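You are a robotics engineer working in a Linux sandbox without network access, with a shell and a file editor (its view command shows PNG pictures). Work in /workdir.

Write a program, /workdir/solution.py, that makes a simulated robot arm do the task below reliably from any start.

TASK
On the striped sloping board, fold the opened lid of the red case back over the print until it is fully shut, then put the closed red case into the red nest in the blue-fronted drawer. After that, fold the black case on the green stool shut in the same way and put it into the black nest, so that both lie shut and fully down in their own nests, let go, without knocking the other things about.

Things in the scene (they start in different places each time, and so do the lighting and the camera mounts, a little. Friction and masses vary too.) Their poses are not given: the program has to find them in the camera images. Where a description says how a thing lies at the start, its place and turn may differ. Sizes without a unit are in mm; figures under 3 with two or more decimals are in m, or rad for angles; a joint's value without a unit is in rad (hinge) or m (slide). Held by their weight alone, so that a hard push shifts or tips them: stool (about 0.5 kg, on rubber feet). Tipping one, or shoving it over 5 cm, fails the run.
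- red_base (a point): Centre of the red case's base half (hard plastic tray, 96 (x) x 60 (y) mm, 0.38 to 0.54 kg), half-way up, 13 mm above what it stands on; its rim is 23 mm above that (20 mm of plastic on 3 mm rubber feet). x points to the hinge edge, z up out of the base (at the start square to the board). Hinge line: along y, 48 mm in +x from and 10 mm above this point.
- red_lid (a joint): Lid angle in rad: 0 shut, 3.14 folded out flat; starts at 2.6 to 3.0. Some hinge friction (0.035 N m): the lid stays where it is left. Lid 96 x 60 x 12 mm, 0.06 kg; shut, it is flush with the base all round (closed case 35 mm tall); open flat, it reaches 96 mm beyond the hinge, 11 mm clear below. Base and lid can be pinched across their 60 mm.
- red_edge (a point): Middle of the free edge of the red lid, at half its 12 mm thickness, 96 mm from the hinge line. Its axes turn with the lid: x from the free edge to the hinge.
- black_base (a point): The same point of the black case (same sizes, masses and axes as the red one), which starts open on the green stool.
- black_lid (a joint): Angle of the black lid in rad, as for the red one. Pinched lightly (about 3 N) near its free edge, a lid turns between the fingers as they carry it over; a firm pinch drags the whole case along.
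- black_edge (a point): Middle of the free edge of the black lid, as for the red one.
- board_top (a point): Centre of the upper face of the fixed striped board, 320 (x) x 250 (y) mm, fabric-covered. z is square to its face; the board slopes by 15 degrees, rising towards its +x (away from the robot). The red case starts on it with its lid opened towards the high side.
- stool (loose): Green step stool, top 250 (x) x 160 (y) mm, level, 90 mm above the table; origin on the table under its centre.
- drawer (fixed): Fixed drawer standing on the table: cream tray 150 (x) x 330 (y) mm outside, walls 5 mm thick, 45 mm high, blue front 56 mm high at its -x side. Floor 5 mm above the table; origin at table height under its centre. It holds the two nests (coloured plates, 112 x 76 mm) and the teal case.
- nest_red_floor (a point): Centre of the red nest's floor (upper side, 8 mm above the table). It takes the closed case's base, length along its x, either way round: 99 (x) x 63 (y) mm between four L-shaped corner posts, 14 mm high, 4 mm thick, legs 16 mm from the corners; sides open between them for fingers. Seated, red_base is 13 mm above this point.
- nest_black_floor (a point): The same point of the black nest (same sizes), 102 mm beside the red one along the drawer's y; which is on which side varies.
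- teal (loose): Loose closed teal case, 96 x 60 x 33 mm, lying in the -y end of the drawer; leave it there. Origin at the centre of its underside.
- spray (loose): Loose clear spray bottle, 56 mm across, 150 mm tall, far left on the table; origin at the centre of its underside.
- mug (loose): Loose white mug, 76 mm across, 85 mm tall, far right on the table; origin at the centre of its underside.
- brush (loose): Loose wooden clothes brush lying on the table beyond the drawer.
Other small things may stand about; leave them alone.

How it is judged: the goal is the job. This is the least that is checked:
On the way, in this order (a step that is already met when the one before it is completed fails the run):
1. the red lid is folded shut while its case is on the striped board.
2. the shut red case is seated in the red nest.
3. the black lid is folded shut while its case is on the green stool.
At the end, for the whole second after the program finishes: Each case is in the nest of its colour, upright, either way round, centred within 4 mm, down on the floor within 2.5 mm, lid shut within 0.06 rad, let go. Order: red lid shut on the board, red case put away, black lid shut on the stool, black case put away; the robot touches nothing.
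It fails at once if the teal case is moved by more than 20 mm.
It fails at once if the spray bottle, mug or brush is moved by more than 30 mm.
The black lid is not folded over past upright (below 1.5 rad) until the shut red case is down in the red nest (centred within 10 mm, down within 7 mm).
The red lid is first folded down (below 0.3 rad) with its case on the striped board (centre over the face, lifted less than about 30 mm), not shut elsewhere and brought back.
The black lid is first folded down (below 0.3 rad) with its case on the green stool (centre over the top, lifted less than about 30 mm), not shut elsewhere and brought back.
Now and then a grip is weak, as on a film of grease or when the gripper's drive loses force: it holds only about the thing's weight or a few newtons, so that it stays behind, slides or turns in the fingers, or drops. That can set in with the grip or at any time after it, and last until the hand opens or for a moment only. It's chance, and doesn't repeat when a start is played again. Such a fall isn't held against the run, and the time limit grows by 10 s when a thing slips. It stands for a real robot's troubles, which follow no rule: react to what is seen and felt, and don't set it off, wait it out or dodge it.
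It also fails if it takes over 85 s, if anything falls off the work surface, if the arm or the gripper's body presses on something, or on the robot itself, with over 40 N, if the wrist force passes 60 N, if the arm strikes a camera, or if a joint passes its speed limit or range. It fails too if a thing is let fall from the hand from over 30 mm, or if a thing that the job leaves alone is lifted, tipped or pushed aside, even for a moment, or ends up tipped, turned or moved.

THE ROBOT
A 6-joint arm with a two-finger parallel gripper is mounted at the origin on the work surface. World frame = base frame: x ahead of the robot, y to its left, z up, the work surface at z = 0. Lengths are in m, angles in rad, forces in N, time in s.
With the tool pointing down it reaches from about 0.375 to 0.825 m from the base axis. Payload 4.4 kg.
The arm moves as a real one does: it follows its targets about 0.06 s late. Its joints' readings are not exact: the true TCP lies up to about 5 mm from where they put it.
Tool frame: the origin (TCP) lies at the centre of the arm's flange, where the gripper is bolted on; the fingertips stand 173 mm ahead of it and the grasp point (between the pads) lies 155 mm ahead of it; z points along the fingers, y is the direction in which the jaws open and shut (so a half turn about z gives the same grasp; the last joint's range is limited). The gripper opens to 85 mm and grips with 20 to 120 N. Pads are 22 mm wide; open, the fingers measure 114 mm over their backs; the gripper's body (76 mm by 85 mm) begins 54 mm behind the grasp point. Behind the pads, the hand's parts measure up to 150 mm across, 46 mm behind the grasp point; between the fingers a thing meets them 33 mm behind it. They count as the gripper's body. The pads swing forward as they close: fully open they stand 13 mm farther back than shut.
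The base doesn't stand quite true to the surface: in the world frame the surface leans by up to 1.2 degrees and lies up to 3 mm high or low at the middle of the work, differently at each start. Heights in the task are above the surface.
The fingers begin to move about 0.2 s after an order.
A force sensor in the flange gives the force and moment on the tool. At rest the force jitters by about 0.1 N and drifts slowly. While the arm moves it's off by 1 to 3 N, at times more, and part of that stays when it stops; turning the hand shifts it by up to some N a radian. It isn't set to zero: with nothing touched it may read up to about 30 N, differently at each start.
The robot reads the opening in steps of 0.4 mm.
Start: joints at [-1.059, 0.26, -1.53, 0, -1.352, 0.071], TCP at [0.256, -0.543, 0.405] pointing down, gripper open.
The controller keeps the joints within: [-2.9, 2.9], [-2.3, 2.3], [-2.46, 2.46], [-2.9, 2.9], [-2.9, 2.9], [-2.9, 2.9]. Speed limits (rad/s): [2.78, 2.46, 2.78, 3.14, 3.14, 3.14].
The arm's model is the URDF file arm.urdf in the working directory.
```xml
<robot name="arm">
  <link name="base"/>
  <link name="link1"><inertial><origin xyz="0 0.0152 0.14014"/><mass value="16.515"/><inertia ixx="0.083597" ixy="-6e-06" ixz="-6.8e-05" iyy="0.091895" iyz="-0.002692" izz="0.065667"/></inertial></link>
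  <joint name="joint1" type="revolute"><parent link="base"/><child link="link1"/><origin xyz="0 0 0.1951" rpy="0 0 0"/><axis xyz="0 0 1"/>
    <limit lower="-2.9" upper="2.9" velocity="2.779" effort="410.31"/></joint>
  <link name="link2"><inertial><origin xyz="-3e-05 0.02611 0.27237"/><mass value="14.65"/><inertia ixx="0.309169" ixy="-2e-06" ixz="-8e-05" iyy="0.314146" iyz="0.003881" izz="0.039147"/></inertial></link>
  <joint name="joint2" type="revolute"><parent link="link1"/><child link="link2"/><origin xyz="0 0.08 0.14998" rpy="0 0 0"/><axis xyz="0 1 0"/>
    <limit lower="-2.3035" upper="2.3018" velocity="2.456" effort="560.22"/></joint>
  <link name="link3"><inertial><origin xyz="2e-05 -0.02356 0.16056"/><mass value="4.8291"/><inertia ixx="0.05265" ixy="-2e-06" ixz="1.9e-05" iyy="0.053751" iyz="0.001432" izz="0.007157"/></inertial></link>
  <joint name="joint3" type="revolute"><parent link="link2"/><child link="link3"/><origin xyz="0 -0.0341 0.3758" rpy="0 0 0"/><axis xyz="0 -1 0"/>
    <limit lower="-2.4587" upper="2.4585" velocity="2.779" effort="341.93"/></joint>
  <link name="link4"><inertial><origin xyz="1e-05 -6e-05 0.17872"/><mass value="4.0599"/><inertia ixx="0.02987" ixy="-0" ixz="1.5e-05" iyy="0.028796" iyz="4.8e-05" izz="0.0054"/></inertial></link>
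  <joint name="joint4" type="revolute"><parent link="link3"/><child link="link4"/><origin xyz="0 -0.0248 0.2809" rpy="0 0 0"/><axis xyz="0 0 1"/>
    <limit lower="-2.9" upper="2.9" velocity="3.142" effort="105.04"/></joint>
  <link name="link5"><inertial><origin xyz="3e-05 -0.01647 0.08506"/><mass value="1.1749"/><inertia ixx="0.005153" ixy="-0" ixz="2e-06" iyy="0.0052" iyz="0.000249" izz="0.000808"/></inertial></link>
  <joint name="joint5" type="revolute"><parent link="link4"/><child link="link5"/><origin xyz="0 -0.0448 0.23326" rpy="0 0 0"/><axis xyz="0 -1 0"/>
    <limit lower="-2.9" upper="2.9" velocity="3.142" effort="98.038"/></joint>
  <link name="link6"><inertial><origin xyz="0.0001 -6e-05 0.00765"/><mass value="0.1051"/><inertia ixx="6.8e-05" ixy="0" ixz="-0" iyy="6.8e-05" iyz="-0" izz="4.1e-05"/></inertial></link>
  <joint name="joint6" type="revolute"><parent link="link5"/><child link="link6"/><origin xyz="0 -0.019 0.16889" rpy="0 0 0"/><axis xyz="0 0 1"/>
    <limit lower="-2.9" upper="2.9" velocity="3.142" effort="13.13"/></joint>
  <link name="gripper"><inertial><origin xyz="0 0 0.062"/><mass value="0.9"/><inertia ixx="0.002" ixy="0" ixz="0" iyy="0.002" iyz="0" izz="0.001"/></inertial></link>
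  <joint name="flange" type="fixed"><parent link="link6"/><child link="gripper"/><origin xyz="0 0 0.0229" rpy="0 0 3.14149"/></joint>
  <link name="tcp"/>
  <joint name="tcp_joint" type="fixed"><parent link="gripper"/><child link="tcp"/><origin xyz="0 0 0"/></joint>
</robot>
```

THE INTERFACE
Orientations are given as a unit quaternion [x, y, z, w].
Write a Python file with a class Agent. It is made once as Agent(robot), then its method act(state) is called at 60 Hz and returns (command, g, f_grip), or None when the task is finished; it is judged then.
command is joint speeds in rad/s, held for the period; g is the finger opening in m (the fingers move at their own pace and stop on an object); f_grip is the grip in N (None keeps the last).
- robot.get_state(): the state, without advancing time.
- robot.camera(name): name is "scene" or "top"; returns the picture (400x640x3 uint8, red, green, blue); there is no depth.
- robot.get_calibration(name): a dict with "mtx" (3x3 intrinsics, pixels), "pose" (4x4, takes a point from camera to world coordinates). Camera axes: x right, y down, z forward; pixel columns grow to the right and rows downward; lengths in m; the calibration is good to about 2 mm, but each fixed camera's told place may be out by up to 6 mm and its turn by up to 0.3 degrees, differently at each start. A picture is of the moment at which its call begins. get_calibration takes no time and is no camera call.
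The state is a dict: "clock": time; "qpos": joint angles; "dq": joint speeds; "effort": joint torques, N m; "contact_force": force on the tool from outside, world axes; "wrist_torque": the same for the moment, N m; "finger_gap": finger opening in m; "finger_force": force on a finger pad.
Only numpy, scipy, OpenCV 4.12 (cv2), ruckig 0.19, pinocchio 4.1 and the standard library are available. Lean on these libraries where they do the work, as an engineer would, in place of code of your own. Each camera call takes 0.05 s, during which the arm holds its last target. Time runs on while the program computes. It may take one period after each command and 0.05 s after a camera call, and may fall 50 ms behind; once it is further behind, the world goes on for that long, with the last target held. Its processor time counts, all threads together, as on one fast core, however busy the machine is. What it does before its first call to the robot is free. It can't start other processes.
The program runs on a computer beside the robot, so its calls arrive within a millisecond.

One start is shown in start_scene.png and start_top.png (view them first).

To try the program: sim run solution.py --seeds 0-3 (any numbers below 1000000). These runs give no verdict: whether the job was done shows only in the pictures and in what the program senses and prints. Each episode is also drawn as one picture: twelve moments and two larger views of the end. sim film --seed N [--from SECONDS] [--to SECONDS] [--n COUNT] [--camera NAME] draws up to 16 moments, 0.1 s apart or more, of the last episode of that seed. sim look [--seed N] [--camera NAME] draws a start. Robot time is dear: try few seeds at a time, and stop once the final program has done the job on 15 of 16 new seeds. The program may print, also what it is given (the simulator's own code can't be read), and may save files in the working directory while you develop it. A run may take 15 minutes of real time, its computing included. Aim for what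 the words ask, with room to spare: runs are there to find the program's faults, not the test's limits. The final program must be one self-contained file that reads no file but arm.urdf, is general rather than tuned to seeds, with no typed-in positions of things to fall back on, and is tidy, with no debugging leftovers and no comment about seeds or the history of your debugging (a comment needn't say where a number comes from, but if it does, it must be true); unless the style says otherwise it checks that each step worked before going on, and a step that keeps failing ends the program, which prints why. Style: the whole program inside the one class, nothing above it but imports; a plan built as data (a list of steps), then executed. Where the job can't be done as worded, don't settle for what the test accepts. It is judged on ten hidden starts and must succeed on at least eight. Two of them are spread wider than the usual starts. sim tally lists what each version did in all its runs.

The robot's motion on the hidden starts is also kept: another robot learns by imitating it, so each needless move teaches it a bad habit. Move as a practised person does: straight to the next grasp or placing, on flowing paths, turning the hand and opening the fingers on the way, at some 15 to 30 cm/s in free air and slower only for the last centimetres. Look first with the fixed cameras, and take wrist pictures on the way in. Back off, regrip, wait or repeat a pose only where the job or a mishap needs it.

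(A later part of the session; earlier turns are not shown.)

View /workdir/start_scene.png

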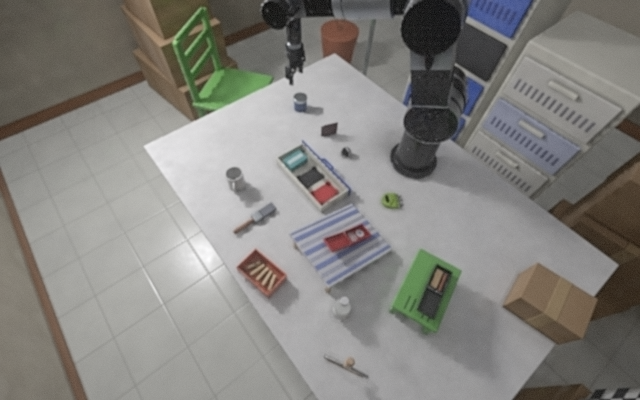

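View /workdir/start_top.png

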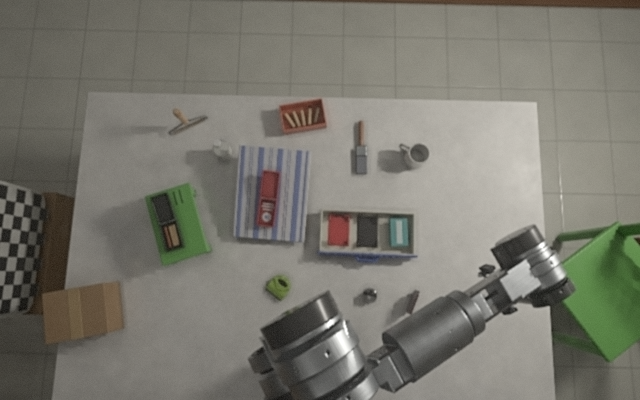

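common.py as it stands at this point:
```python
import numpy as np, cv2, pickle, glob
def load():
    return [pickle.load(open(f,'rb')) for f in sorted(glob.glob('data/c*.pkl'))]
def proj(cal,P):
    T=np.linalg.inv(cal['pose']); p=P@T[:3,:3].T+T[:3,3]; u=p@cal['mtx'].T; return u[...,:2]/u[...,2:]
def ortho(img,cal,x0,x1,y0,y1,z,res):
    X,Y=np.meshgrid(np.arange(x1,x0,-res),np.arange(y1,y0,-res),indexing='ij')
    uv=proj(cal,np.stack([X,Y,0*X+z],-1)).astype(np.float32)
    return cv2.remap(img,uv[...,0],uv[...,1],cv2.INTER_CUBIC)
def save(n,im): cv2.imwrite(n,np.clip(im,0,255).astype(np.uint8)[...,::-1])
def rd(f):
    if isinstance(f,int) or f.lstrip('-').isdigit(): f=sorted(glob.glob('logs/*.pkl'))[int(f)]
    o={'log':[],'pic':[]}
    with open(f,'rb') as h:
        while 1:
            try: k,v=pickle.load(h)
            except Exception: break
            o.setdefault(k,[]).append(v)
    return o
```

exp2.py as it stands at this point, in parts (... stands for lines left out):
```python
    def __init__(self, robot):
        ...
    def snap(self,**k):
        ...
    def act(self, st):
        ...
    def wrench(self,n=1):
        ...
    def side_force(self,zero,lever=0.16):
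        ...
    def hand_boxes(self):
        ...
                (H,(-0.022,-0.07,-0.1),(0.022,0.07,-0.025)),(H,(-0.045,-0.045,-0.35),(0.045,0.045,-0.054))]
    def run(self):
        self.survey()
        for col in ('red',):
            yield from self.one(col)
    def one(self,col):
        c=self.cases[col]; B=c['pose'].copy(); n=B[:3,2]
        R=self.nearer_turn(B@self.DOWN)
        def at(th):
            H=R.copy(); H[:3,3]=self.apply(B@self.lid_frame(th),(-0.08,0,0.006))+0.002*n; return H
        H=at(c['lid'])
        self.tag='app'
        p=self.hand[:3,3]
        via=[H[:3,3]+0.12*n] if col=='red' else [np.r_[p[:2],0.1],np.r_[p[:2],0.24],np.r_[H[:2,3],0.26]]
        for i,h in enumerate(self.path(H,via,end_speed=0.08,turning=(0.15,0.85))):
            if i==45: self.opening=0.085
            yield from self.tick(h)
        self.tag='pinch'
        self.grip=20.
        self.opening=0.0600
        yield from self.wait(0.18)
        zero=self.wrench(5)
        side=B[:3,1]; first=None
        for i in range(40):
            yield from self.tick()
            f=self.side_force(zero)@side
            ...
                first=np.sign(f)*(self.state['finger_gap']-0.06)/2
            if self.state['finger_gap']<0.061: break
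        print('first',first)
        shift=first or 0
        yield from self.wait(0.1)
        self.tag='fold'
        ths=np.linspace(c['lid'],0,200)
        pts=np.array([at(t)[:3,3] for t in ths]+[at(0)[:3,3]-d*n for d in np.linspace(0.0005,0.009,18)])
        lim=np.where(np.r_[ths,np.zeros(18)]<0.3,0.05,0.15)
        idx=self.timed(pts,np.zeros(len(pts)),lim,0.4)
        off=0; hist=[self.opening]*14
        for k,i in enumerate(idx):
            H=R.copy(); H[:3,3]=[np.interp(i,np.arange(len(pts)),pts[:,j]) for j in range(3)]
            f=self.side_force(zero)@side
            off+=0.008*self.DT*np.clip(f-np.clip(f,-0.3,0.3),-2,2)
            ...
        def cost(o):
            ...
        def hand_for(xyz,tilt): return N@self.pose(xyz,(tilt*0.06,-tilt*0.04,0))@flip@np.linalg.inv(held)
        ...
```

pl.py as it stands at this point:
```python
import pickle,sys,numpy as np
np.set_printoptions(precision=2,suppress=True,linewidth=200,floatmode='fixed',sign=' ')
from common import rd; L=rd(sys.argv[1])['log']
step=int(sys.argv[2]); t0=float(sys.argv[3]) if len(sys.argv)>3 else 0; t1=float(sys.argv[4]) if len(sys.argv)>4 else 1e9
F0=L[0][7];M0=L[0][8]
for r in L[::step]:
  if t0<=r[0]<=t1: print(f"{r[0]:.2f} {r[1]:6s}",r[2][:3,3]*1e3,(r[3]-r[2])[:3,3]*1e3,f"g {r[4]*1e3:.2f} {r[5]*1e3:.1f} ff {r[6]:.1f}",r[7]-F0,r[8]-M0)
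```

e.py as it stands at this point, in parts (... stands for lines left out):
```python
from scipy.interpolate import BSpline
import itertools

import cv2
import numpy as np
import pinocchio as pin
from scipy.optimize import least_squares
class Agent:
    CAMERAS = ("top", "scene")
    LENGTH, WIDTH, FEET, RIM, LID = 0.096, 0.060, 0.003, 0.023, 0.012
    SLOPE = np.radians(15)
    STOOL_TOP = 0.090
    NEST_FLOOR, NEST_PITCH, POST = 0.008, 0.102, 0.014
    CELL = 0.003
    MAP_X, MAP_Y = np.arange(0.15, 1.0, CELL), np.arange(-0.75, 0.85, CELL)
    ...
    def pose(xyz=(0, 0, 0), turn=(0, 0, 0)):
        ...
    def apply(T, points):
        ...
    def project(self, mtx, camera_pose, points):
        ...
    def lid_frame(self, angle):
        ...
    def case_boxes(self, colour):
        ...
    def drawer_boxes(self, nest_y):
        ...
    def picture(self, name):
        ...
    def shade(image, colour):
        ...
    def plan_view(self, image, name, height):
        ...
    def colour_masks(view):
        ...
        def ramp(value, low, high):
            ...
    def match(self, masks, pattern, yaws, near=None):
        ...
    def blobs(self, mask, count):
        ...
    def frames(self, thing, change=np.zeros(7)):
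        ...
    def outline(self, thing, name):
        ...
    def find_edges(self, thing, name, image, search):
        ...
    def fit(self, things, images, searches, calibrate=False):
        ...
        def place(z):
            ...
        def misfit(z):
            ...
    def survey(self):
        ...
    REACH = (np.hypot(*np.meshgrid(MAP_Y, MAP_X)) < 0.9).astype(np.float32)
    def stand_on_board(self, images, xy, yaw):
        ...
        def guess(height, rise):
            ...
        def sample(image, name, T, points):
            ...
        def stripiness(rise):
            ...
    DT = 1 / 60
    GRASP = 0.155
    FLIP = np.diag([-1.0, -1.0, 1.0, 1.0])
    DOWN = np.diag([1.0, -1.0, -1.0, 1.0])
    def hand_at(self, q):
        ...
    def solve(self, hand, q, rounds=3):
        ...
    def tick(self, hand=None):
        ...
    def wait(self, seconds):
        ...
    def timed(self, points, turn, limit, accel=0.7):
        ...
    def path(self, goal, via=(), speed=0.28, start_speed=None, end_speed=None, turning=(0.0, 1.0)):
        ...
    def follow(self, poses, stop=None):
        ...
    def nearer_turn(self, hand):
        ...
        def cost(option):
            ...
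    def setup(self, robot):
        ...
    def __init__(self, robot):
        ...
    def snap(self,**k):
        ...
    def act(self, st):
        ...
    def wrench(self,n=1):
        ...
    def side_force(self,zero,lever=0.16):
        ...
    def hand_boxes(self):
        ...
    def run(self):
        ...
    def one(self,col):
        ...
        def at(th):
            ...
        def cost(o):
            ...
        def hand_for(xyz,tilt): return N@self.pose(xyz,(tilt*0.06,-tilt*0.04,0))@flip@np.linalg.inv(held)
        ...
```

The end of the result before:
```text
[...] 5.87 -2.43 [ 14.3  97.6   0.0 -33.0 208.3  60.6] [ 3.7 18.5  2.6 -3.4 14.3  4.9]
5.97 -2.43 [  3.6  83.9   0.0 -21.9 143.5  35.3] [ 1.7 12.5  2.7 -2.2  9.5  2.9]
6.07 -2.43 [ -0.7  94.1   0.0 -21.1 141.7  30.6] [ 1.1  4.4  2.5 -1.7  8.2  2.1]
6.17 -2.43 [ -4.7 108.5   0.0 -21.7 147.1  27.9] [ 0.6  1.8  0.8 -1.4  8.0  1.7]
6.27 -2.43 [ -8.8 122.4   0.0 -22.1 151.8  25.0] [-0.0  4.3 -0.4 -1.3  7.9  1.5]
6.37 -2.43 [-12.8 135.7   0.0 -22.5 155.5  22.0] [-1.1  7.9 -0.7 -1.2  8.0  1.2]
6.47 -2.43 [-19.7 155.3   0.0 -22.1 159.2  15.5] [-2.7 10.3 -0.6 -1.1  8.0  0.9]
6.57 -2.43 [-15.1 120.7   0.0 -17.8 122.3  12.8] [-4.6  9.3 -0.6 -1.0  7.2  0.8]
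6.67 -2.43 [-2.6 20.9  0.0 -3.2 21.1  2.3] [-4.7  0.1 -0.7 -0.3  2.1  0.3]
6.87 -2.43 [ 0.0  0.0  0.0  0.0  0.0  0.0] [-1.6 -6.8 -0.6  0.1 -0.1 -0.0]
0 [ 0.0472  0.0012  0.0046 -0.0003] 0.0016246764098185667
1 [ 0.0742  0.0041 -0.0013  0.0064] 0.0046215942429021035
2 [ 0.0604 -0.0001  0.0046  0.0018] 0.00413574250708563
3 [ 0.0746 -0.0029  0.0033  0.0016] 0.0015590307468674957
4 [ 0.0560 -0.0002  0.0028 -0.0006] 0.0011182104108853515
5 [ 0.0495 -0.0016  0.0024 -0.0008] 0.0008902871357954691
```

```bash
cd /workdir; cat > ident.py <<'E'
import numpy as np, pickle
class Agent:
    def __init__(s,r): s.L=[]; s.k=0; g=np.random.default_rng(0); s.w=np.array([2,3.3,5.1,8,12,17,25.]); s.ph=g.uniform(0,6.3,(6,7))
    def act(s,st):
        t=s.k/60; s.k+=1
        v=(0.06*np.sin(s.w*t+s.ph)*np.minimum(1,7/s.w)).sum(1)*min(1,t*2)*(t<6)
        if 7<t<7.02: v=np.ones(6)*0.3
        s.L.append((st['qpos'],st['dq'],st['effort'],v))
        if t>8.5: pickle.dump(s.L,open('id.pkl','wb')); return None
        return v,0.085,None
E
sim run ident.py --seeds 1-1; cat > t3.py <<'E'
import pickle,numpy as np,pinocchio as pin
np.set_printoptions(precision=2,suppress=True,linewidth=200,floatmode='fixed',sign=' ')
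L=np.array(pickle.load(open('id.pkl','rb')));q,dq,tau,v=L.transpose(1,0,2)
qc=q[0]+np.cumsum(v,0)/60-v/60
m=pin.buildModelFromUrdf('arm.urdf');d=m.createData()
g=np.array([pin.computeGeneralizedGravity(m,d,x).copy() for x in q]); print(np.diag(pin.crba(m,d,q[0])))
for i in list(range(418,445))+list(range(445,510,5)): print(i,(qc-q)[i]*1e3,(tau-g)[i])
t=np.arange(60,360)/60
w=np.array([2,3.3,5.1,8,12,17,25.]);A=np.c_[np.cos(np.outer(t,w)),np.sin(np.outer(t,w)),t*0+1]
def f(x): c=np.linalg.lstsq(A,x[60:360],rcond=None)[0]; return c[:7]-1j*c[7:14]
H=f(q)/f(qc); print(abs(H).T); print(-np.angle(H).T/w*1e3)
E
python3 t3.py
```

```text
seed 1: ran (9.82 s)
  peaks (forces smoothed over 0.04 s; joint_speed as a share of its limit): {'wrist_N': 1.81, 'joint_speed': 0.1}
seed 1 drawn, picture: /workdir/pics/film_28_1.png
1 run
[ 2.75  4.62  1.80  0.09  0.08  0.00]
418 [-0.01  0.05 -2.03  0.27 -0.09  0.14] [-19.85  31.59 -27.58  -5.10  -6.51  -0.62]
419 [ 0.01  0.06 -1.74  0.24 -0.06  0.14] [-19.88  31.57 -26.65  -5.08  -6.53  -0.66]
420 [-0.00  0.07 -1.46  0.26 -0.07  0.14] [-19.85  31.58 -25.86  -5.06  -6.53  -0.64]
421 [-0.01  0.08 -1.21  0.26 -0.08  0.14] [-19.87  31.57 -25.24  -5.04  -6.54  -0.64]
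422 [ 5.00  5.06  4.01  5.26  4.90  5.14] [-10.22  44.12 -19.42  -4.20  -5.84  -0.55]
423 [ 5.00  5.00  4.10  5.26  4.92  5.15] [24.56 83.95 -1.48 -0.50 -2.56  0.05]
424 [ 4.96  4.77  4.06  5.28  4.91  5.16] [27.26 80.94  3.56  1.39 -0.83  0.60]
425 [ 4.80  4.32  4.07  5.27  4.88  5.09] [ 22.00  67.09   3.42   2.39   0.15   0.91]
426 [ 4.72  3.69  4.09  5.26  4.92  4.40] [ 18.25  53.66   2.83   3.10   0.82   0.86]
427 [ 4.66  3.08  4.07  5.26  4.90  3.41] [ 17.24  43.38   2.70   3.66   1.39   0.63]
428 [ 4.62  2.43  4.11  5.26  4.93  2.63] [ 17.73  35.89   3.15   4.26   1.90   0.57]
429 [ 4.63  1.75  4.09  5.25  4.91  2.40] [ 18.05  30.23   4.00   4.79   2.40   0.62]
430 [ 4.64  1.15  4.06  5.25  4.92  2.33] [ 18.79  26.09   5.05   5.32   2.86   0.69]
431 [ 4.67  0.59  4.09  5.26  4.93  2.29] [ 19.97  23.15   6.33   5.84   3.34   0.74]
432 [ 4.62  0.11  4.11  5.23  4.93  2.11] [ 21.41  21.17   7.66   6.35   3.82   0.72]
433 [ 4.64 -0.34  4.09  5.25  4.90  1.88] [ 22.99  20.13   9.03   6.90   4.27   0.70]
434 [ 4.61 -0.69  4.10  5.27  4.92  1.70] [ 24.65  19.88  10.56   7.41   4.73   0.69]
435 [ 4.61 -1.02  4.11  5.25  4.92  1.59] [ 26.40  20.19  12.01   7.93   5.20   0.68]
436 [ 4.62 -1.19  4.08  5.07  4.94  1.49] [ 26.77  21.00  13.51   7.47   5.66   0.69]
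437 [ 4.53 -1.37  4.07  4.60  4.94  1.43] [ 26.45  22.19  14.96   6.89   6.13   0.74]
438 [ 4.41 -1.45  4.09  4.05  4.94  1.33] [ 25.65  23.57  16.49   6.42   6.57   0.69]
439 [ 4.21 -1.48  4.10  3.53  4.93  1.23] [ 24.96  25.17  18.00   6.20   7.02   0.67]
440 [ 3.99 -1.47  4.10  3.14  4.91  1.13] [ 24.11  25.85  19.52   6.09   7.48   0.69]
441 [ 3.72 -1.49  4.08  2.80  4.93  1.04] [ 23.34  25.85  21.01   6.14   7.96   0.72]
442 [ 3.44 -1.50  4.07  2.57  4.87  1.01] [ 22.60  25.88  22.51   6.20   7.87   0.71]
443 [ 3.16 -1.47  4.08  2.40  4.35  0.95] [ 22.02  25.87  24.03   6.30   7.02   0.69]
444 [ 2.87 -1.49  4.11  2.26  3.71  0.87] [ 21.49  25.84  25.54   6.36   6.42   0.72]
445 [ 2.57 -1.49  4.10  2.15  3.16  0.83] [ 21.04  25.83  27.04   6.39   6.17   0.71]
450 [ 1.33 -1.49  4.06  1.51  2.07  0.55] [ 20.01  25.84  33.08   6.35   6.55   0.70]
455 [ 0.56 -1.48  2.76  1.06  1.47  0.38] [ 20.24  25.84  28.89   6.33   6.52   0.71]
460 [ 0.22 -1.45  0.93  0.76  0.99  0.28] [ 20.76  25.85  24.83   6.40   6.47   0.70]
465 [ 0.08 -1.49 -0.12  0.55  0.69  0.21] [ 21.15  25.85  24.25   6.36   6.48   0.70]
470 [ 0.05 -1.46 -0.32  0.39  0.48  0.16] [ 21.32  25.83  25.57   6.36   6.48   0.72]
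475 [ 0.02 -1.48 -0.34  0.28  0.33  0.14] [ 21.40  25.84  25.92   6.36   6.47   0.72]
480 [ 0.02 -1.47 -0.33  0.23  0.24  0.07] [ 21.40  25.84  26.24   6.36   6.49   0.72]
485 [ 0.02 -1.49 -0.29  0.19  0.18  0.04] [ 21.42  25.84  26.66   6.36   6.48   0.70]
490 [-0.02 -1.46 -0.36  0.14  0.12  0.07] [ 21.38  25.82  26.98   6.34   6.50   0.72]
495 [ 0.04 -1.47 -0.31  0.09  0.06  0.04] [ 21.39  25.83  27.35   6.37   6.50   0.68]
500 [ 0.04 -1.48 -0.33  0.12  0.08  0.03] [ 21.39  25.85  27.67   6.36   6.49   0.73]
505 [ 0.02 -1.47 -0.33  0.10  0.03  0.01] [ 21.40  25.84  28.08   6.36   6.50   0.72]
[[ 1.02  1.05  1.20  1.19  0.97  0.54  0.60]
 [ 1.05  1.14  1.31  1.55  0.88  0.66  0.65]
 [ 1.06  1.18  1.13  1.18  1.32  0.42  0.91]
 [ 1.04  1.07  1.00  0.96  1.19  1.09  0.91]
 [ 1.05  1.06  1.04  1.02  0.90  0.95  0.90]
 [ 1.02  1.02  1.02  0.98  0.97  0.96  0.53]]
[[  56.49   62.41   91.19   92.51   81.10  114.76   86.26]
 [  58.78   46.76   85.58  130.37  171.00  148.48   96.20]
 [  49.99   76.37   79.62  110.04  127.27  144.39   96.62]
 [  65.92   74.42   85.79   85.54   58.63   49.23   45.90]
 [  60.99   78.02   86.28   84.29   71.79   44.91   34.30]
 [  51.20   57.83   65.91   67.60   66.16   48.72   43.25]]
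```

```bash
cd /workdir; cat > t4.py <<'E'
import pickle,numpy as np,pinocchio as pin
np.set_printoptions(precision=3,suppress=True,linewidth=200)
L=np.array(pickle.load(open('id.pkl','rb')));q,dq,tau,v=L.transpose(1,0,2)
qc=q[0]+np.cumsum(v,0)/60-v/60
m=pin.buildModelFromUrdf('arm.urdf');d=m.createData()
g=np.array([pin.computeGeneralizedGravity(m,d,x).copy() for x in q])
def lag(x,k): return np.r_[[x[0]]*k,x[:len(x)-k]]
for j in range(6):
  best=[]
  for T in (0.001,0.005,0.01,0.015,0.02,0.03,0.04,0.05):
   for D in (0,0.005,0.01,0.015,0.02,0.025,0.03,0.04):
    tt=np.arange(len(q)*10)/600; u=np.interp(tt-D,tt[::10],qc[:,j]); f=u.copy(); al=1-np.exp(-1/600/T)
    from scipy.signal import lfilter
    f=lfilter([al],[1,al-1],u-u[0])+u[0]; vf=np.gradient(f)*600
    e=f[::10]-q[:,j]; I=np.cumsum(e)/60
    A=np.c_[e,I,vf[::10],dq[:,j],e*0+1,tt[::10]][:440]; y=(tau-g)[:440,j]; c=np.linalg.lstsq(A,y,rcond=None)[0]
    best.append((np.std(y-A@c),T,D,c))
  print(j,*min(best,key=lambda b:b[0]))
  acc=np.gradient(dq[:,j])*60; mv=abs(dq[:,j])>0.02
  A=np.c_[acc,dq[:,j],np.sign(dq[:,j]),acc*0+1][mv]; c=np.linalg.lstsq(A,(tau-g)[mv,j],rcond=None)[0]; print('  plant',c,np.std((tau-g)[mv,j]-A@c))
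E
python3 t4.py
```

```text
0 1.0514008306137423 0.03 0.02 [ 5671.175 23461.973   453.818  -462.724     0.827     0.137]
  plant [21.277 24.795 20.737  0.739] 1.0990077619327954
1 1.7969105320750625 0.03 0.02 [ 7723.832 32315.811   597.78   -612.925   -16.106   -16.434]
  plant [63.112 47.008 35.587  0.375] 3.700970784542593
2 0.6012105732804683 0.03 0.02 [ 4736.328 19626.278   252.593  -262.133    -0.84     10.659]
  plant [19.689 40.586 26.748 -0.256] 1.5022617799459295
3 0.11240032366319967 0.03 0.02 [1458.628 5897.442   32.435  -34.718    0.067   -0.384]
  plant [0.949 3.12  6.44  0.055] 0.15899449926993475
4 0.11226115688005535 0.03 0.02 [1358.49  5556.97    27.774  -29.976    0.072   -0.042]
  plant [0.74  2.154 6.503 0.001] 0.09953957030764783
5 0.03112231072491214 0.04 0.01 [ 380.188 1632.518    0.832   -2.17     0.006   -0.015]
  plant [ 0.098  0.22   0.713 -0.003] 0.016301643017913956
```

```bash
cd /workdir; python3 - <<'E'
s=open('mot.py').read()
a=s.index("    def tick("); b=s.index("    def wait(")
s=s[:a]+'''    INERTIA = np.array([3.7, 7.5, 4.1, 0.6, 0.5, 0.3]) * 1e-3
    DRAG = np.array([4.4, 6.0, 8.6, 2.1, 1.6, 0.6]) * 1e-3
    FRICTION = np.array([3.7, 4.6, 5.6, 4.4, 4.8, 1.9]) * 0.85e-3
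    DAMPING = np.array([0.08, 0.078, 0.054, 0.022, 0.02, 0.02])
    INTEGRAL = 4.1

    def tick(self, hand=None):
        """One control period, towards the given hand pose."""
        q = self.q
        if hand is not None:
            self.hand, q = hand, np.clip(self.solve(hand, self.q, 2), -self.Q_MAX, self.Q_MAX)
        dq = (q - self.q) / self.DT
        dq /= max(1.0, abs(dq / self.DQ_MAX).max())
        self.sliding = np.clip(self.sliding + dq * self.DT / 1.5e-4, -1, 1)
        load = self.INERTIA * np.clip((dq - self.dq) / self.DT, -5, 5) + self.DRAG * dq + self.FRICTION * self.sliding
        change = (load - self.lead - self.wound) / (self.DAMPING + self.DT)
        self.lead = self.lead + change * self.DT
        self.wound = self.wound + self.INTEGRAL * self.lead * self.DT
        self.q, self.dq = self.q + dq * self.DT, dq
        yield dq + change, self.opening, self.grip

'''+s[b:]
s+="        self.dq, self.sliding, self.lead, self.wound = np.zeros((4, 6))\n"
open('mot.py','w').write(s)
s=open('exp2.py').read()
s=s.replace("R=self.nearer_turn(B@self.DOWN)","R=self.nearer_turn(B@self.pose(turn=(0,np.arctan2(B[2,0],B[2,2]),0))@self.DOWN); up=-R[:3,2]")
s=s.replace("(-0.08,0,0.006))+0.002*n","(-0.076,0,0.006))").replace("H[:3,3]+0.12*n","H[:3,3]+0.12*up").replace("0.0005,0.009,18","0.0005,0.006,18")
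s=s.replace("ths,np.zeros(18)]<0.3,0.05,0.15","ths,np.zeros(18)]<0.3,0.04,0.12").replace("self.opening=0.0600","self.opening=0.05993")
open('exp2.py','w').write(s)
E
cat > crop.py <<'E'
from common import *
import sys
rows=[]
for p in rd(sys.argv[1])['pic']:
  o=[]
  for n in ('top','scene'):
    c=proj(dict(mtx=p[4][n][0],pose=p[4][n][1]),p[1][:3,3]).astype(int); o.append(cv2.resize(p[2][n][c[1]-40:c[1]+40,c[0]-40:c[0]+40],None,fx=6,fy=6,interpolation=cv2.INTER_CUBIC)*1.4)
  rows.append(np.vstack(o)); cv2.putText(rows[-1],p[0],(5,20),0,0.7,(255,255,0),2)
while len(rows)>4 and len(rows)%4: rows.append(rows[0]*0)
save('t.png',np.vstack([np.hstack(rows[i:i+4]) for i in range(0,len(rows),4)]))
E
python3 - <<'E'
s=open('/workdir/pl.py').read()
s=s.replace("for r in L[::step]:","for i in range(4,len(L),step):\n  r=L[i]").replace("(r[3]-r[2])","(r[3]-0.5*(L[i-3][2]+L[i-3][2]))")
open('/workdir/pl.py','w').write(s)
E
mk(){ (echo "from scipy.interpolate import BSpline"; cat vis.py mot.py $1) > e.py; }; mk exp2.py; sim run e.py --seeds 0-0;  python3 pl.py -1 4 2 9; python3 crop.py -1
```

View /workdir/t.png

```text
seed 0: ran (8.78 s, 0.75 s of it while the program computed)
  peaks (forces smoothed over 0.04 s; joint_speed as a share of its limit): {'wrist_N': 11.93, 'joint_speed': 0.22}
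  printed:
    first -0.0028950000000000017
    off -0.0008556345588839428
seed 0 drawn, picture: /workdir/pics/film_29_0.png
1 run
2.05 app    [ 369.31 -307.09  243.43] [ 0.12  0.50  2.61] g 85.00 85.1 ff 0.0 [-0.26 -0.04  0.06] [-0.03  0.04 -0.00]
2.12 app    [ 377.40 -290.30  242.42] [-0.00  0.51  2.65] g 85.00 85.1 ff 0.0 [-2.25 -0.30  0.73] [-0.01  0.08 -0.00]
2.18 app    [ 385.50 -273.52  241.30] [-0.11  0.56  2.63] g 85.00 85.1 ff 0.0 [-2.73  0.17 -0.29] [-0.04  0.04  0.00]
2.25 app    [ 393.59 -256.74  240.07] [-0.14  0.68  2.62] g 85.00 85.1 ff 0.0 [-1.94 -0.14  0.60] [-0.02  0.08  0.01]
2.32 app    [ 401.68 -239.98  238.70] [-0.24  0.75  2.60] g 85.00 85.1 ff 0.0 [-2.89  0.74  1.01] [-0.02  0.08 -0.00]
2.38 app    [ 409.77 -223.22  237.20] [-0.31  0.81  2.62] g 85.00 85.1 ff 0.0 [-3.24 -0.74 -0.73] [-0.04  0.09  0.02]
2.45 app    [ 417.85 -206.48  235.55] [-0.39  0.83  2.66] g 85.00 85.1 ff 0.0 [-3.33  0.35 -0.41] [-0.04  0.10 -0.02]
2.52 app    [ 425.93 -189.75  233.72] [-0.47  0.87  2.75] g 85.00 85.1 ff 0.0 [-3.95 -0.77 -0.35] [-0.02  0.09  0.01]
2.58 app    [ 434.00 -173.04  231.72] [-0.48  0.88  3.21] g 85.00 85.1 ff 0.0 [-3.80 -0.56  0.04] [-0.06  0.11 -0.00]
2.65 app    [ 442.06 -156.35  229.51] [-0.48  0.90  3.66] g 85.00 85.1 ff 0.0 [-3.53 -0.90  0.02] [-0.05  0.12  0.01]
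2.72 app    [ 450.11 -139.68  227.08] [-1.17  1.05  3.40] g 85.00 85.1 ff 0.0 [-3.96  0.40 -1.09] [-0.06  0.13 -0.01]
2.78 app    [ 458.15 -123.05  224.38] [-2.03  1.21  3.05] g 85.00 85.1 ff 0.0 [-3.26 -1.07 -1.53] [-0.06  0.13  0.01]
2.85 app    [ 466.17 -106.46  221.40] [-2.72  1.28  2.92] g 85.00 85.1 ff 0.0 [-4.37 -2.12  0.44] [-0.09  0.13  0.00]
2.92 app    [474.16 -89.93 218.08] [-3.38  1.30  2.84] g 85.00 85.1 ff 0.0 [-3.95 -1.26 -0.28] [-0.07  0.12 -0.01]
2.98 app    [482.13 -73.46 214.37] [-4.01  1.28  2.76] g 85.00 85.1 ff 0.0 [-4.98 -2.36  0.33] [-0.09  0.15  0.01]
3.05 app    [490.05 -57.09 210.19] [-4.58  1.22  2.66] g 85.00 85.1 ff 0.0 [-5.00 -2.58  0.59] [-0.11  0.11 -0.00]
3.12 app    [497.92 -40.84 205.45] [-4.99  1.13  2.64] g 85.00 85.1 ff 0.0 [-4.73 -1.82 -0.41] [-0.10  0.15 -0.01]
3.18 app    [505.70 -24.77 200.02] [-5.27  1.01  2.66] g 85.00 85.1 ff 0.0 [-5.32 -2.36 -0.40] [-0.11  0.15 -0.00]
3.25 app    [513.37  -8.97 193.70] [-5.45  0.90  2.74] g 85.00 85.1 ff 0.0 [-5.05 -2.17  0.51] [-0.08  0.14 -0.01]
3.32 app    [ 520.82    6.38  186.23] [-5.54  0.79  2.89] g 85.00 85.1 ff 0.0 [-4.59 -3.00  0.17] [-0.10  0.14 -0.01]
3.38 app    [ 527.60   20.31  177.64] [-5.61  0.67  3.08] g 85.00 85.1 ff 0.0 [-5.16 -1.67 -0.31] [-0.06  0.13 -0.02]
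3.45 app    [ 532.98   31.32  168.69] [-5.65  0.57  3.27] g 85.00 85.1 ff 0.0 [-5.15 -1.20  0.77] [-0.06  0.12 -0.00]
3.52 app    [ 536.75   39.01  160.19] [-5.67  0.66  3.25] g 85.00 85.1 ff 0.0 [-4.73 -0.91 -0.69] [-0.05  0.13  0.00]
3.58 app    [ 539.08   43.72  152.93] [-5.12  0.77  3.20] g 85.00 85.1 ff 0.0 [-5.03 -1.31 -0.32] [-0.04  0.13  0.01]
3.65 app    [ 540.39   46.34  147.27] [-3.71  0.46  3.15] g 85.00 85.1 ff 0.0 [-5.38 -1.37 -0.39] [-0.05  0.13  0.02]
3.72 app    [ 541.21   47.97  142.22] [-2.85  0.33  2.10] g 85.00 85.1 ff 0.0 [-4.91 -1.73  0.08] [-0.08  0.11 -0.00]
3.78 app    [ 541.75   49.00  137.03] [-2.77  0.16  0.51] g 85.00 85.1 ff 0.0 [-5.22 -2.17  0.17] [-0.10  0.16 -0.02]
3.85 app    [ 541.97   49.40  132.50] [-2.15  0.09 -0.30] g 85.00 85.1 ff 0.0 [-5.00 -1.84 -0.05] [-0.10  0.13  0.00]
3.92 app    [ 542.00   49.43  130.23] [-1.37  0.11 -0.56] g 85.00 85.1 ff 0.0 [-5.01 -1.51 -1.12] [-0.07  0.12  0.03]
3.98 app    [ 542.01   49.42  129.81] [-0.97  0.14 -0.81] g 85.00 85.1 ff 0.0 [-5.31 -1.72 -0.20] [-0.10  0.14 -0.01]
4.05 pinch  [ 542.01   49.42  129.81] [-0.73  0.14 -0.76] g 59.93 85.1 ff 0.0 [-5.19 -1.61  0.05] [-0.06  0.13  0.01]
4.12 pinch  [ 542.01   49.42  129.81] [-0.67  0.11 -0.77] g 59.93 85.1 ff 0.0 [-5.26 -1.77 -0.02] [-0.06  0.16 -0.01]
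4.18 pinch  [ 542.01   49.42  129.81] [-0.64  0.07 -0.76] g 59.93 85.1 ff 0.0 [-5.33 -1.66 -0.13] [-0.08  0.14  0.01]
4.25 pinch  [ 542.01   49.42  129.81] [-0.65  0.08 -0.77] g 59.93 77.4 ff 0.0 [-5.22 -1.48  0.12] [-0.08  0.14 -0.01]
4.32 pinch  [ 542.01   49.42  129.81] [-0.64  0.06 -0.78] g 59.93 68.1 ff 0.0 [-5.25 -1.38  0.01] [-0.08  0.13 -0.01]
4.38 pinch  [ 542.01   49.42  129.81] [-0.60 -0.06 -0.72] g 59.93 60.4 ff 0.6 [-4.56 -2.95  0.32] [-0.29  0.01  0.03]
4.45 pinch  [ 542.01   49.42  129.81] [-0.58 -0.07 -0.72] g 59.93 60.0 ff 2.2 [-4.22 -2.94  0.71] [-0.37 -0.04  0.07]
4.52 fold   [ 541.96   48.86  129.86] [-0.61 -0.06 -0.74] g 59.92 60.0 ff 2.2 [-4.31 -3.04  0.54] [-0.33 -0.04  0.07]
4.58 fold   [ 541.71   47.66  130.37] [-0.44  0.49 -0.66] g 59.90 60.0 ff 2.0 [-7.51 -0.60 -2.45] [ 0.09  0.53 -0.04]
4.65 fold   [ 541.05   47.14  131.99] [ 0.47  0.55  0.10] g 59.90 60.0 ff 2.9 [-7.16 -0.92 -3.43] [ 0.00  0.54 -0.12]
4.72 fold   [ 539.64   46.73  135.21] [ 1.04  0.25  1.38] g 59.94 60.0 ff 4.6 [-7.80 -1.21 -3.64] [ 0.06  0.53 -0.17]
4.78 fold   [ 537.25   46.67  139.98] [ 2.45  0.26  3.04] g 59.98 60.0 ff 4.8 [-7.67 -1.44 -4.09] [-0.03  0.49 -0.12]
4.85 fold   [ 533.65   47.03  145.96] [ 3.81 -0.03  4.30] g 59.98 60.0 ff 5.2 [-6.18 -1.97 -3.91] [-0.01  0.35 -0.13]
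4.92 fold   [ 528.94   47.54  152.27] [ 3.96 -0.26  4.31] g 60.00 60.0 ff 5.4 [-2.97 -0.77 -1.30] [ 0.09 -0.19 -0.13]
4.98 fold   [ 523.55   48.38  158.13] [ 3.29 -0.14  3.48] g 60.03 60.0 ff 4.2 [-3.08 -1.13 -1.26] [ 0.06 -0.16 -0.09]
5.05 fold   [ 517.58   49.21  163.39] [ 2.13  0.01  2.41] g 60.01 60.0 ff 2.0 [-3.34 -1.33 -0.24] [ 0.02 -0.20 -0.06]
5.12 fold   [ 511.06   49.64  168.00] [ 1.19  0.12  1.43] g 59.95 60.0 ff 1.1 [-4.25 -2.59 -0.38] [-0.25 -0.10  0.01]
5.18 fold   [ 504.08   49.91  171.90] [ 0.89  0.10  0.92] g 59.92 60.0 ff 0.8 [-4.11 -1.65 -0.88] [ 0.08 -0.07 -0.04]
5.25 fold   [ 496.77   50.80  175.04] [ 1.06 -0.00  0.91] g 59.93 60.0 ff 1.3 [-4.54 -2.23 -1.24] [ 0.06  0.01 -0.07]
5.32 fold   [ 489.16   51.48  177.40] [ 1.30 -0.22  1.23] g 59.93 60.0 ff 1.9 [-4.22 -2.17 -2.26] [-0.14  0.02 -0.03]
5.38 fold   [ 481.32   51.93  178.94] [ 1.60 -0.31  1.63] g 59.91 60.0 ff 2.5 [-4.05 -1.78 -1.50] [-0.09 -0.04 -0.01]
5.45 fold   [ 473.37   52.40  179.66] [ 1.81 -0.42  2.03] g 59.91 60.0 ff 2.4 [-4.29 -2.26 -0.88] [-0.15 -0.06 -0.03]
5.52 fold   [ 465.39   52.76  179.54] [ 2.02 -0.45  2.43] g 59.90 60.0 ff 2.2 [-4.63 -3.14  0.09] [-0.20 -0.06 -0.00]
5.58 fold   [ 457.45   53.01  178.59] [ 2.10 -0.46  2.78] g 59.89 60.0 ff 2.4 [-4.29 -2.54  0.16] [-0.18 -0.06 -0.00]
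5.65 fold   [ 449.66   53.34  176.80] [ 1.63 -0.51  3.04] g 59.89 60.0 ff 2.8 [-4.44 -1.89  0.74] [-0.05 -0.08 -0.00]
5.72 fold   [ 442.12   53.93  174.21] [ 0.87 -0.63  3.26] g 59.90 60.0 ff 2.9 [-4.02 -1.72  1.16] [ 0.05 -0.05 -0.02]
5.78 fold   [ 434.88   54.29  170.84] [ 0.63 -0.74  3.46] g 59.89 60.0 ff 2.6 [-4.51 -3.42  1.98] [-0.25  0.05 -0.00]
5.85 fold   [ 428.01   54.29  166.74] [ 0.28 -0.79  3.60] g 59.88 60.0 ff 2.7 [-5.01 -2.87  1.79] [-0.22  0.12 -0.03]
5.92 fold   [ 421.62   54.45  161.94] [ 0.03 -0.80  3.73] g 59.88 60.0 ff 2.9 [-5.52 -1.38  3.28] [ 0.06  0.23  0.01]
5.98 fold   [ 415.78   54.91  156.49] [-0.15 -0.77  3.89] g 59.89 60.0 ff 2.7 [-6.31 -2.12  3.62] [-0.19  0.32 -0.03]
6.05 fold   [ 410.50   54.57  150.47] [-0.15 -0.79  3.94] g 59.88 60.0 ff 2.7 [-7.54 -3.30  3.89] [-0.37  0.48 -0.03]
6.12 fold   [ 405.88   54.01  143.93] [ 0.22 -0.52  3.70] g 59.88 60.0 ff 3.2 [-8.92 -0.26  4.49] [ 0.16  0.68  0.01]
6.18 fold   [ 402.04   54.88  136.93] [ 0.44 -0.13  3.12] g 59.89 60.0 ff 3.4 [-9.42 -1.07  4.74] [ 0.09  0.76  0.01]
6.25 fold   [ 398.91   54.56  129.63] [ 0.45 -0.26  2.71] g 59.89 60.0 ff 3.1 [-9.72 -3.61  3.55] [-0.46  0.74 -0.04]
6.32 fold   [ 396.70   53.52  122.74] [ 0.45 -0.01  2.19] g 59.89 60.0 ff 3.4 [-9.61 -3.90  3.36] [-0.33  0.73 -0.03]
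6.38 fold   [ 395.45   53.15  117.23] [ 0.07  0.44  1.35] g 59.90 60.0 ff 4.2 [-10.48   1.01   2.63] [ 0.49  0.91  0.05]
6.45 fold   [ 394.90   54.18  113.32] [-0.28  0.19  0.47] g 59.94 60.0 ff 4.3 [-10.03   1.19   1.81] [ 0.40  0.84  0.02]
6.52 fold   [ 394.60   54.35  110.47] [-0.67 -0.16 -0.13] g 59.94 60.0 ff 3.6 [-9.12 -4.38  1.02] [-0.49  0.66 -0.02]
6.58 fold   [ 394.34   53.27  107.83] [-0.71  0.18 -0.30] g 59.92 60.0 ff 3.5 [-9.31 -3.28  1.75] [-0.30  0.73  0.02]
6.65 fold   [ 394.21   52.84  105.17] [-0.60  0.73 -0.06] g 59.93 60.0 ff 3.5 [-10.60  -1.29   1.71] [ 0.09  1.01  0.02]
6.72 fold   [ 394.23   53.37  102.49] [-0.40  0.84  0.34] g 59.95 60.0 ff 3.4 [-11.31  -0.60   1.90] [ 0.15  1.10  0.04]
6.78 fold   [ 394.32   53.43   99.83] [-0.13  0.19  0.67] g 59.95 60.0 ff 3.3 [-11.82  -1.98   1.63] [-0.08  1.14  0.01]
6.85 fold   [ 394.49   53.32   97.17] [ 0.08  0.28  0.85] g 59.94 60.0 ff 3.3 [-10.44  -2.14   1.57] [-0.12  1.03  0.01]
6.92 fold   [ 394.73   52.94   94.52] [ 0.17  0.34  0.92] g 59.95 60.0 ff 3.0 [-10.53  -3.17   1.88] [-0.29  0.88 -0.03]
6.98 fold   [ 395.09   52.75   91.88] [ 0.36  0.71  0.99] g 59.96 60.0 ff 4.3 [-10.71   2.01   4.27] [ 0.73  0.99  0.05]
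7.05 fold   [ 395.64   53.47   89.25] [ 0.46  0.59  1.07] g 59.98 60.0 ff 3.5 [-9.65 -6.95  2.63] [-0.91  0.85 -0.06]
7.12 fold   [ 396.24   52.32   86.74] [ 0.44  0.55  1.08] g 59.96 60.0 ff 3.2 [-9.57 -5.10  2.53] [-0.68  0.81 -0.08]
7.18 fold   [ 396.72   52.22   84.89] [ 0.83  1.35  1.25] g 59.99 60.0 ff 6.3 [-9.60 10.78 11.00] [ 2.48  0.84  0.17]
7.25 fold   [ 396.94   53.27   84.26] [ 0.78  1.07  1.01] g 60.00 60.0 ff 1.9 [-5.12 -3.95  0.97] [-0.43  0.11  0.00]
7.42 fold   [ 396.94   53.00   84.21] [ 0.59  0.32  0.72] g 59.97 60.0 ff 1.7 [-5.89 -1.79  1.31] [ 0.03  0.23  0.03]
7.48 fold   [ 396.94   53.00   84.21] [ 0.59  0.57  0.72] g 59.97 60.0 ff 1.9 [-5.67 -1.66  1.65] [ 0.07  0.25  0.04]
```

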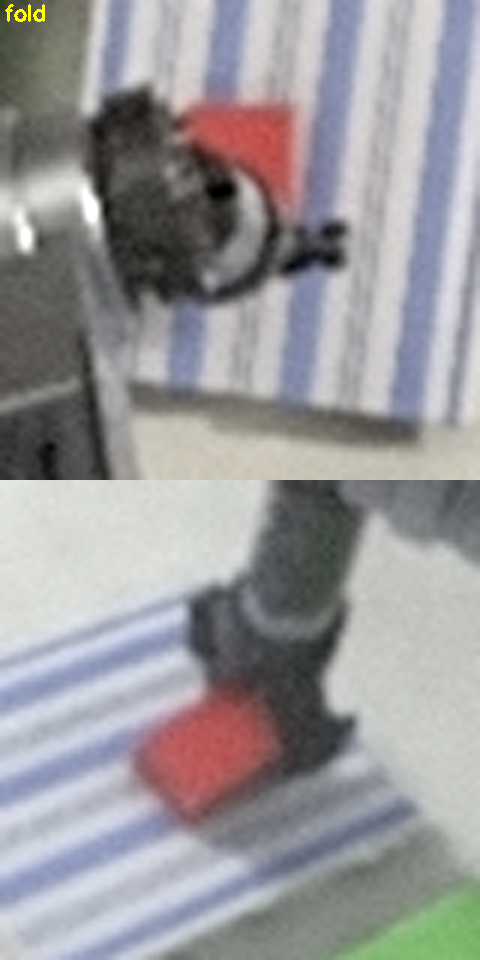

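```bash
cd /workdir; cat > je.py <<'E'
from common import *
import sys
from scipy.signal import lfilter
np.set_printoptions(precision=1,suppress=True,linewidth=200,floatmode='fixed',sign=' ')
L=rd(sys.argv[1])['log'][1:]
t=np.array([r[0] for r in L]);qc=np.array([r[9] for r in L]);q=np.array([r[10] for r in L])
v=np.gradient(qc,axis=0)*60
e=lfilter([0,0.335],[1,-0.665],qc-qc[0],axis=0)+qc[0]
e=0.2*(lfilter([0.335],[1,-0.665],qc-qc[0],axis=0)+qc[0])*0+e
for i in range(0,len(t),int(sys.argv[2])): print(f'{t[i]:.2f}',L[i][1],v[i]*1e3,(e-q)[i]*1e3)
E
python3 je.py -1 6; python3 - <<'E'
import pickle,numpy as np,pinocchio as pin
np.set_printoptions(precision=1,suppress=True,linewidth=200)
L=np.array(pickle.load(open('/workdir/id.pkl','rb')));q,dq,tau,v=L.transpose(1,0,2)
qc=q[0]+np.cumsum(v,0)/60-v/60
m=pin.buildModelFromUrdf('/workdir/arm.urdf');d=m.createData()
g=np.array([pin.computeGeneralizedGravity(m,d,x).copy() for x in q])
from scipy.signal import lfilter
tt=np.arange(len(q)*10)/600
I=[]
for j,(kp,kd) in enumerate([(5671,458),(7723,605),(4736,257),(1458,33),(1358,29)]):
    u=np.interp(tt-0.02,tt[::10],qc[:,j]); al=1-np.exp(-1/600/.03); f=lfilter([al],[1,al-1],u-u[0])+u[0]; vf=np.gradient(f)*600
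    I.append((tau-g)[:,j]-kp*(f[::10]-q[:,j])-kd*(vf[::10]-dq[:,j]))
print(np.array(I).T[::8].T)
E
```

```text
0.87 app [ 6.7 -8.0 -9.5  0.0  1.5  6.7] [-0.0 -0.0  0.0  0.0  0.0 -0.0]
0.97 app [ 49.7 -59.2 -70.4   0.1  11.2  49.7] [ 0.7 -0.3 -1.1  0.0  0.2  0.8]
1.07 app [ 143.9 -166.9 -197.4    0.2   30.6  143.8] [ 1.1  0.5 -1.7  0.0  1.0  0.2]
1.17 app [ 250.3 -275.2 -321.9    0.3   46.7  250.2] [ 0.7  1.5 -0.6  0.0  0.1  0.3]
1.27 app [ 364.6 -369.3 -424.9    0.4   55.6  364.5] [ 0.4  1.8  0.1  0.1  0.3  0.5]
1.37 app [ 438.6 -399.0 -450.0    0.5   51.1  438.5] [ 1.1  0.7 -1.2  0.1  0.8  1.0]
1.47 app [ 462.4 -373.7 -413.8    0.5   40.1  462.2] [ 2.0 -0.6 -2.7  0.1  1.1  1.2]
1.57 app [ 487.1 -346.6 -378.2   -2.5   32.6  328.5] [ 2.8 -1.2 -3.2  0.1  1.2  0.9]
1.67 app [ 511.7 -317.1 -342.6   -5.9   27.1  171.2] [ 2.9 -0.1 -2.2 -0.1  1.3  0.6]
1.77 app [ 535.0 -284.6 -306.3   -9.0   23.7   38.0] [ 2.6  2.2 -1.0 -0.7  1.4  0.2]
1.87 app [ 556.4 -249.1 -269.4  -11.6   22.4  -73.1] [ 2.3  4.4 -0.2 -1.6  1.4 -0.0]
1.97 app [ 575.2 -210.6 -231.9  -13.7   23.4 -161.9] [ 2.1  5.9  0.3 -2.7  1.4 -1.4]
2.07 app [ 590.8 -169.2 -193.9  -15.3   26.6 -229.7] [ 2.0  6.8  0.8 -4.1  1.5 -2.5]
2.17 app [ 602.5 -125.0 -155.3  -16.4   31.9 -276.6] [ 1.9  7.3  1.2 -3.6  1.5 -3.2]
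2.27 app [ 609.8  -78.6 -116.3  -17.0   39.0 -303.4] [ 1.9  7.8  1.6 -4.0  1.5 -3.6]
2.37 app [ 612.3  -30.3  -77.2  -17.1   47.7 -310.4] [ 1.9  8.3  1.9 -4.1  1.6 -3.9]
2.47 app [ 609.9   19.1  -38.1  -16.7   57.5 -297.8] [ 1.8  8.8  2.2 -4.2  1.6 -4.0]
2.57 app [ 602.4   69.2    0.6  -15.9   68.1 -265.7] [ 1.7 10.2  2.6 -4.3  1.7 -4.0]
2.67 app [ 590.3  119.3   38.7  -14.7   79.2 -213.7] [ 1.6 12.0  3.2 -4.4  1.6 -3.9]
2.77 app [ 573.7  168.7   75.6  -13.0   90.6 -141.6] [ 1.4 13.9  6.2 -4.4  1.8 -3.8]
2.87 app [553.1 217.2 110.8 -11.0 102.7 -49.1] [ 1.2 16.0  8.8 -4.4  1.8 -3.5]
2.97 app [529.0 264.3 143.4  -8.5 115.9  64.7] [ 1.0 18.0 11.1 -4.4  1.8 -3.5]
3.07 app [501.3 310.2 172.0  -5.6 131.9 199.3] [ 0.7 19.4 13.1 -4.4  1.9 -1.9]
3.17 app [469.4 355.1 194.0  -2.3 153.5 354.1] [ 0.5 20.1 14.2 -4.3  1.9 -0.7]
3.27 app [432.3 398.8 202.9  -0.2 188.0 435.9] [ 0.2 20.5 14.8 -4.3  2.0  0.2]
3.37 app [355.7 407.4 171.7  -0.5 229.3 360.0] [-0.2 20.7 14.9 -4.3  2.2  0.5]
3.47 app [217.8 322.1  87.6  -1.0 230.6 222.4] [-0.9 19.9 14.5 -4.4  2.2  0.4]
3.57 app [101.4 204.6  16.5  -1.2 186.3 105.2] [-1.5 18.2 13.5 -4.5  1.8  0.1]
3.67 app [ 44.3 128.4 -13.1  -1.1 140.7  47.3] [-1.3 13.6  9.4 -2.1  1.0 -0.1]
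3.77 app [ 21.4 114.6 -34.6  -1.3 148.7  24.7] [-0.8  7.7  7.0 -1.3  0.7 -0.2]
3.87 app [  1.5  56.7 -28.7  -0.9  85.4   3.4] [-0.6  2.4  3.9 -0.8  0.3 -0.2]
3.97 app [-0.1  3.5 -2.0 -0.1  5.5  0.0] [-0.4 -0.9  1.4 -0.5 -0.0 -0.2]
4.07 pinch [ 0.0  0.0  0.0  0.0  0.0  0.0] [-0.3 -0.8  0.9 -0.2 -0.0 -0.1]
4.17 pinch [ 0.0  0.0  0.0  0.0  0.0  0.0] [-0.3 -0.7  0.8 -0.1 -0.0 -0.1]
4.27 pinch [ 0.0  0.0  0.0  0.0  0.0  0.0] [-0.3 -0.7  0.9 -0.0 -0.0 -0.1]
4.37 pinch [ 0.0  0.0  0.0  0.0  0.0  0.0] [-0.3 -0.7  0.8  0.2 -0.0 -0.1]
4.47 pinch [ 0.0  0.0  0.0  0.0  0.0  0.0] [-0.3 -0.7  0.8  0.4 -0.0 -0.1]
4.57 fold [-25.0 -27.0 -10.2   0.0 -16.4 -25.3] [-1.3 -1.0  0.5  0.3 -0.1 -1.4]
4.67 fold [ -9.8 -97.4 -23.8   0.7 -73.4 -11.4] [-0.8 -0.2 -0.5  0.3 -1.3 -0.4]
4.77 fold [  19.7 -190.4  -55.8    1.4 -134.9   16.7] [ 0.1  1.5 -3.1  0.4 -0.2 -0.2]
4.87 fold [  35.2 -277.5 -113.6    1.7 -164.5   31.5] [ 1.4  2.5 -6.0  0.6 -0.6  0.9]
4.97 fold [  52.4 -303.4 -157.8    1.5 -146.6   49.2] [ 1.3  2.6 -4.9  0.7 -1.2  0.1]
5.07 fold [  53.3 -320.2 -199.8    1.3 -121.4   50.6] [ 0.4  1.9 -2.5  0.3 -0.7  0.2]
5.17 fold [  51.4 -331.5 -237.6    1.0  -94.8   49.3] [ 0.1  0.8 -1.4  0.1 -0.4  0.4]
5.27 fold [  70.0 -331.3 -266.0    0.9  -66.5   68.5] [ 0.7  0.6 -1.6  0.1 -0.5  0.5]
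5.37 fold [  64.3 -329.5 -293.8    0.6  -36.9   63.4] [ 1.1  1.2 -2.2  0.3 -0.5  0.8]
5.47 fold [  66.2 -318.0 -313.5    0.4   -5.7   66.0] [ 1.5  2.3 -2.4  0.3 -0.5  0.9]
5.57 fold [  64.4 -299.0 -326.7    0.1   26.6   64.8] [ 1.7  3.4 -2.5  0.4 -0.5  0.9]
5.67 fold [  71.6 -268.8 -330.3   -0.1   60.2   72.7] [ 1.7  4.3 -2.6  0.3  2.3  0.9]
5.77 fold [  60.8 -233.8 -329.7   -0.4   94.8   62.6] [ 1.6  5.2 -2.6  0.4  4.9  0.9]
5.87 fold [  55.5 -188.5 -319.2   -0.8  129.7   58.1] [ 1.6  6.0 -2.4  0.3  6.8  1.0]
5.97 fold [  63.0 -130.5 -297.0   -1.1  165.3   66.3] [ 1.6  6.9 -2.2  0.2  8.0  1.1]
6.07 fold [  18.5  -78.9 -277.5   -1.7  198.2   22.7] [ 1.2  7.6 -1.9  0.2  8.0  0.7]
6.17 fold [  74.8    6.5 -227.0   -1.8  232.1   79.6] [ 1.3  7.1 -1.1 -0.1  5.3  0.8]
6.27 fold [ -14.8   52.0 -189.9   -2.6  242.1   -9.4] [ 0.2  6.0 -0.7 -0.2  3.7  0.2]
6.37 fold [ 11.4  81.2 -99.1  -1.9 180.1  15.5] [-0.4  3.5 -0.1 -0.6  2.2  0.2]
6.47 fold [ 36.6  68.8 -40.0  -1.0 108.1  39.0] [ 0.4  0.2  0.0 -0.7  1.4  1.3]
6.57 fold [-36.8  51.1 -43.9  -1.4  95.7 -34.4] [-0.4 -0.7  0.2 -0.8  1.2 -0.7]
6.67 fold [  7.7  70.4 -27.7  -1.2  98.0  10.0] [-1.3  0.8  0.5 -0.9  0.9  0.1]
6.77 fold [ -9.6  73.6 -24.6  -1.3  98.4  -7.2] [-0.4  2.1  0.4 -0.9  1.1  1.1]
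6.87 fold [ -9.4  80.8 -17.9  -1.3  98.9  -7.0] [-0.6  2.4  0.2 -0.1  1.1  0.3]
6.97 fold [ 5.7 91.8 -7.6 -1.3 99.2  8.1] [-1.3  2.3 -0.1 -0.0  0.8 -0.8]
7.07 fold [-47.8  90.3  -5.8  -1.7  96.9 -45.2] [-0.8  2.5 -0.3 -0.1  1.0  0.1]
7.17 fold [29.8 70.3 10.0 -0.6 59.8 31.2] [-2.2  2.1 -0.8 -0.4  0.4 -1.5]
7.27 fold [-19.4  -1.0  -4.1  -0.2   3.5 -19.3] [-1.3  1.5 -0.2 -0.1 -0.8  0.7]
7.47 fold [ 0.0  0.0  0.0  0.0  0.0  0.0] [-1.3  1.6 -0.1  0.5 -0.5 -0.3]
[[  0.5   0.9   8.3  15.8  14.5  -5.7 -20.5 -21.7 -19.1 -20.5 -13.4   2.7  17.5  29.7  32.5  26.3  16.   -3.8 -11.5   4.   11.7  18.3  14.6  -3.9 -18.9 -21.2 -18.  -11.4 -19.9 -18.2   1.1  16.4
   19.6  15.9  -2.  -18.8 -21.6 -14.7   8.8  19.   18.7  22.4  25.9  24.7  19.1   5.3  -7.9 -14.7 -19.  -19.2 -18.9 -20.1 -19.3 -20.4  -4.2   8.8  16.3  19.9  20.9  19.5  20.9  21.2  22.   21.6]
 [-15.3 -18.7 -27.4 -35.5 -47.2 -42.1 -49.5 -53.6 -42.6  -9.9  39.6  55.7  24.1  27.3  48.5  42.5  10.1 -33.1 -63.4 -60.7 -37.4   6.1  48.7  27.9 -12.7 -38.9 -36.5 -33.3 -41.8 -52.9 -37.2 -40.9
  -28.1  13.3  29.3   6.4 -33.6 -31.   16.9  56.5  48.   38.1   9.9 -24.2 -45.5 -47.7 -44.3 -23.    0.6  19.1  31.1  31.7  30.8  27.7  37.   36.9  36.6  38.2  37.3  37.4  36.4  37.4  37.2  37.1]
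 [ -0.5   0.7  -3.7 -13.5 -11.5  12.1  21.6   4.2 -20.5 -20.4 -23.2 -16.8  10.5  27.6  25.6  28.8  34.6  37.4  22.6  -7.  -18.2 -21.5 -23.2 -21.  -23.1 -31.4 -34.7 -32.4 -12.   13.2  21.3  26.9
   33.3  33.3  30.9  27.   26.6   9.7 -18.6 -16.7  12.5  28.5  25.   24.   20.1  23.8  18.4  11.8   5.   -1.7  -8.3 -14.6 -21.6 -25.3 -11.7   0.2  12.2  22.9  26.8  27.3  27.8  28.5  29.   29.1]
 [  0.   -0.1  -2.1  -4.   -2.1   1.7   4.    5.2   5.8   6.    6.4   5.8   2.   -2.   -4.   -5.1  -5.   -4.9  -5.8  -6.3  -6.3  -6.1  -4.2   0.8   3.4   4.9   5.7   6.2   6.1   5.6   1.   -2.5
   -4.1  -4.8  -1.6   1.9   3.6   0.2  -2.7  -4.4  -5.1  -5.5  -6.   -6.2  -6.5  -6.4  -6.5  -6.2  -6.1  -5.9  -5.7  -5.6  -5.5  -5.5  -1.3   2.2   4.1   5.    5.6   5.9   6.1   6.1   6.2   6.2]
 [  0.1  -0.2  -2.5  -4.3  -5.3  -4.7   0.2   3.    4.5   5.4   6.1   6.3   6.5   6.5   6.4   4.3   3.    4.5   5.1   2.1  -1.7  -3.9  -5.   -4.    0.6   3.    2.2  -1.6  -3.8  -5.1  -5.9  -6.1
   -6.3  -4.6   0.2   3.1   4.6   5.6   5.9   5.5   5.9   6.2   6.3   5.2   2.9  -1.3  -3.7  -4.9  -5.6  -6.   -6.2  -6.3  -6.4  -6.6  -2.9   0.9   3.5   4.8   5.6   6.    6.2   6.3   6.4   6.4]]
```

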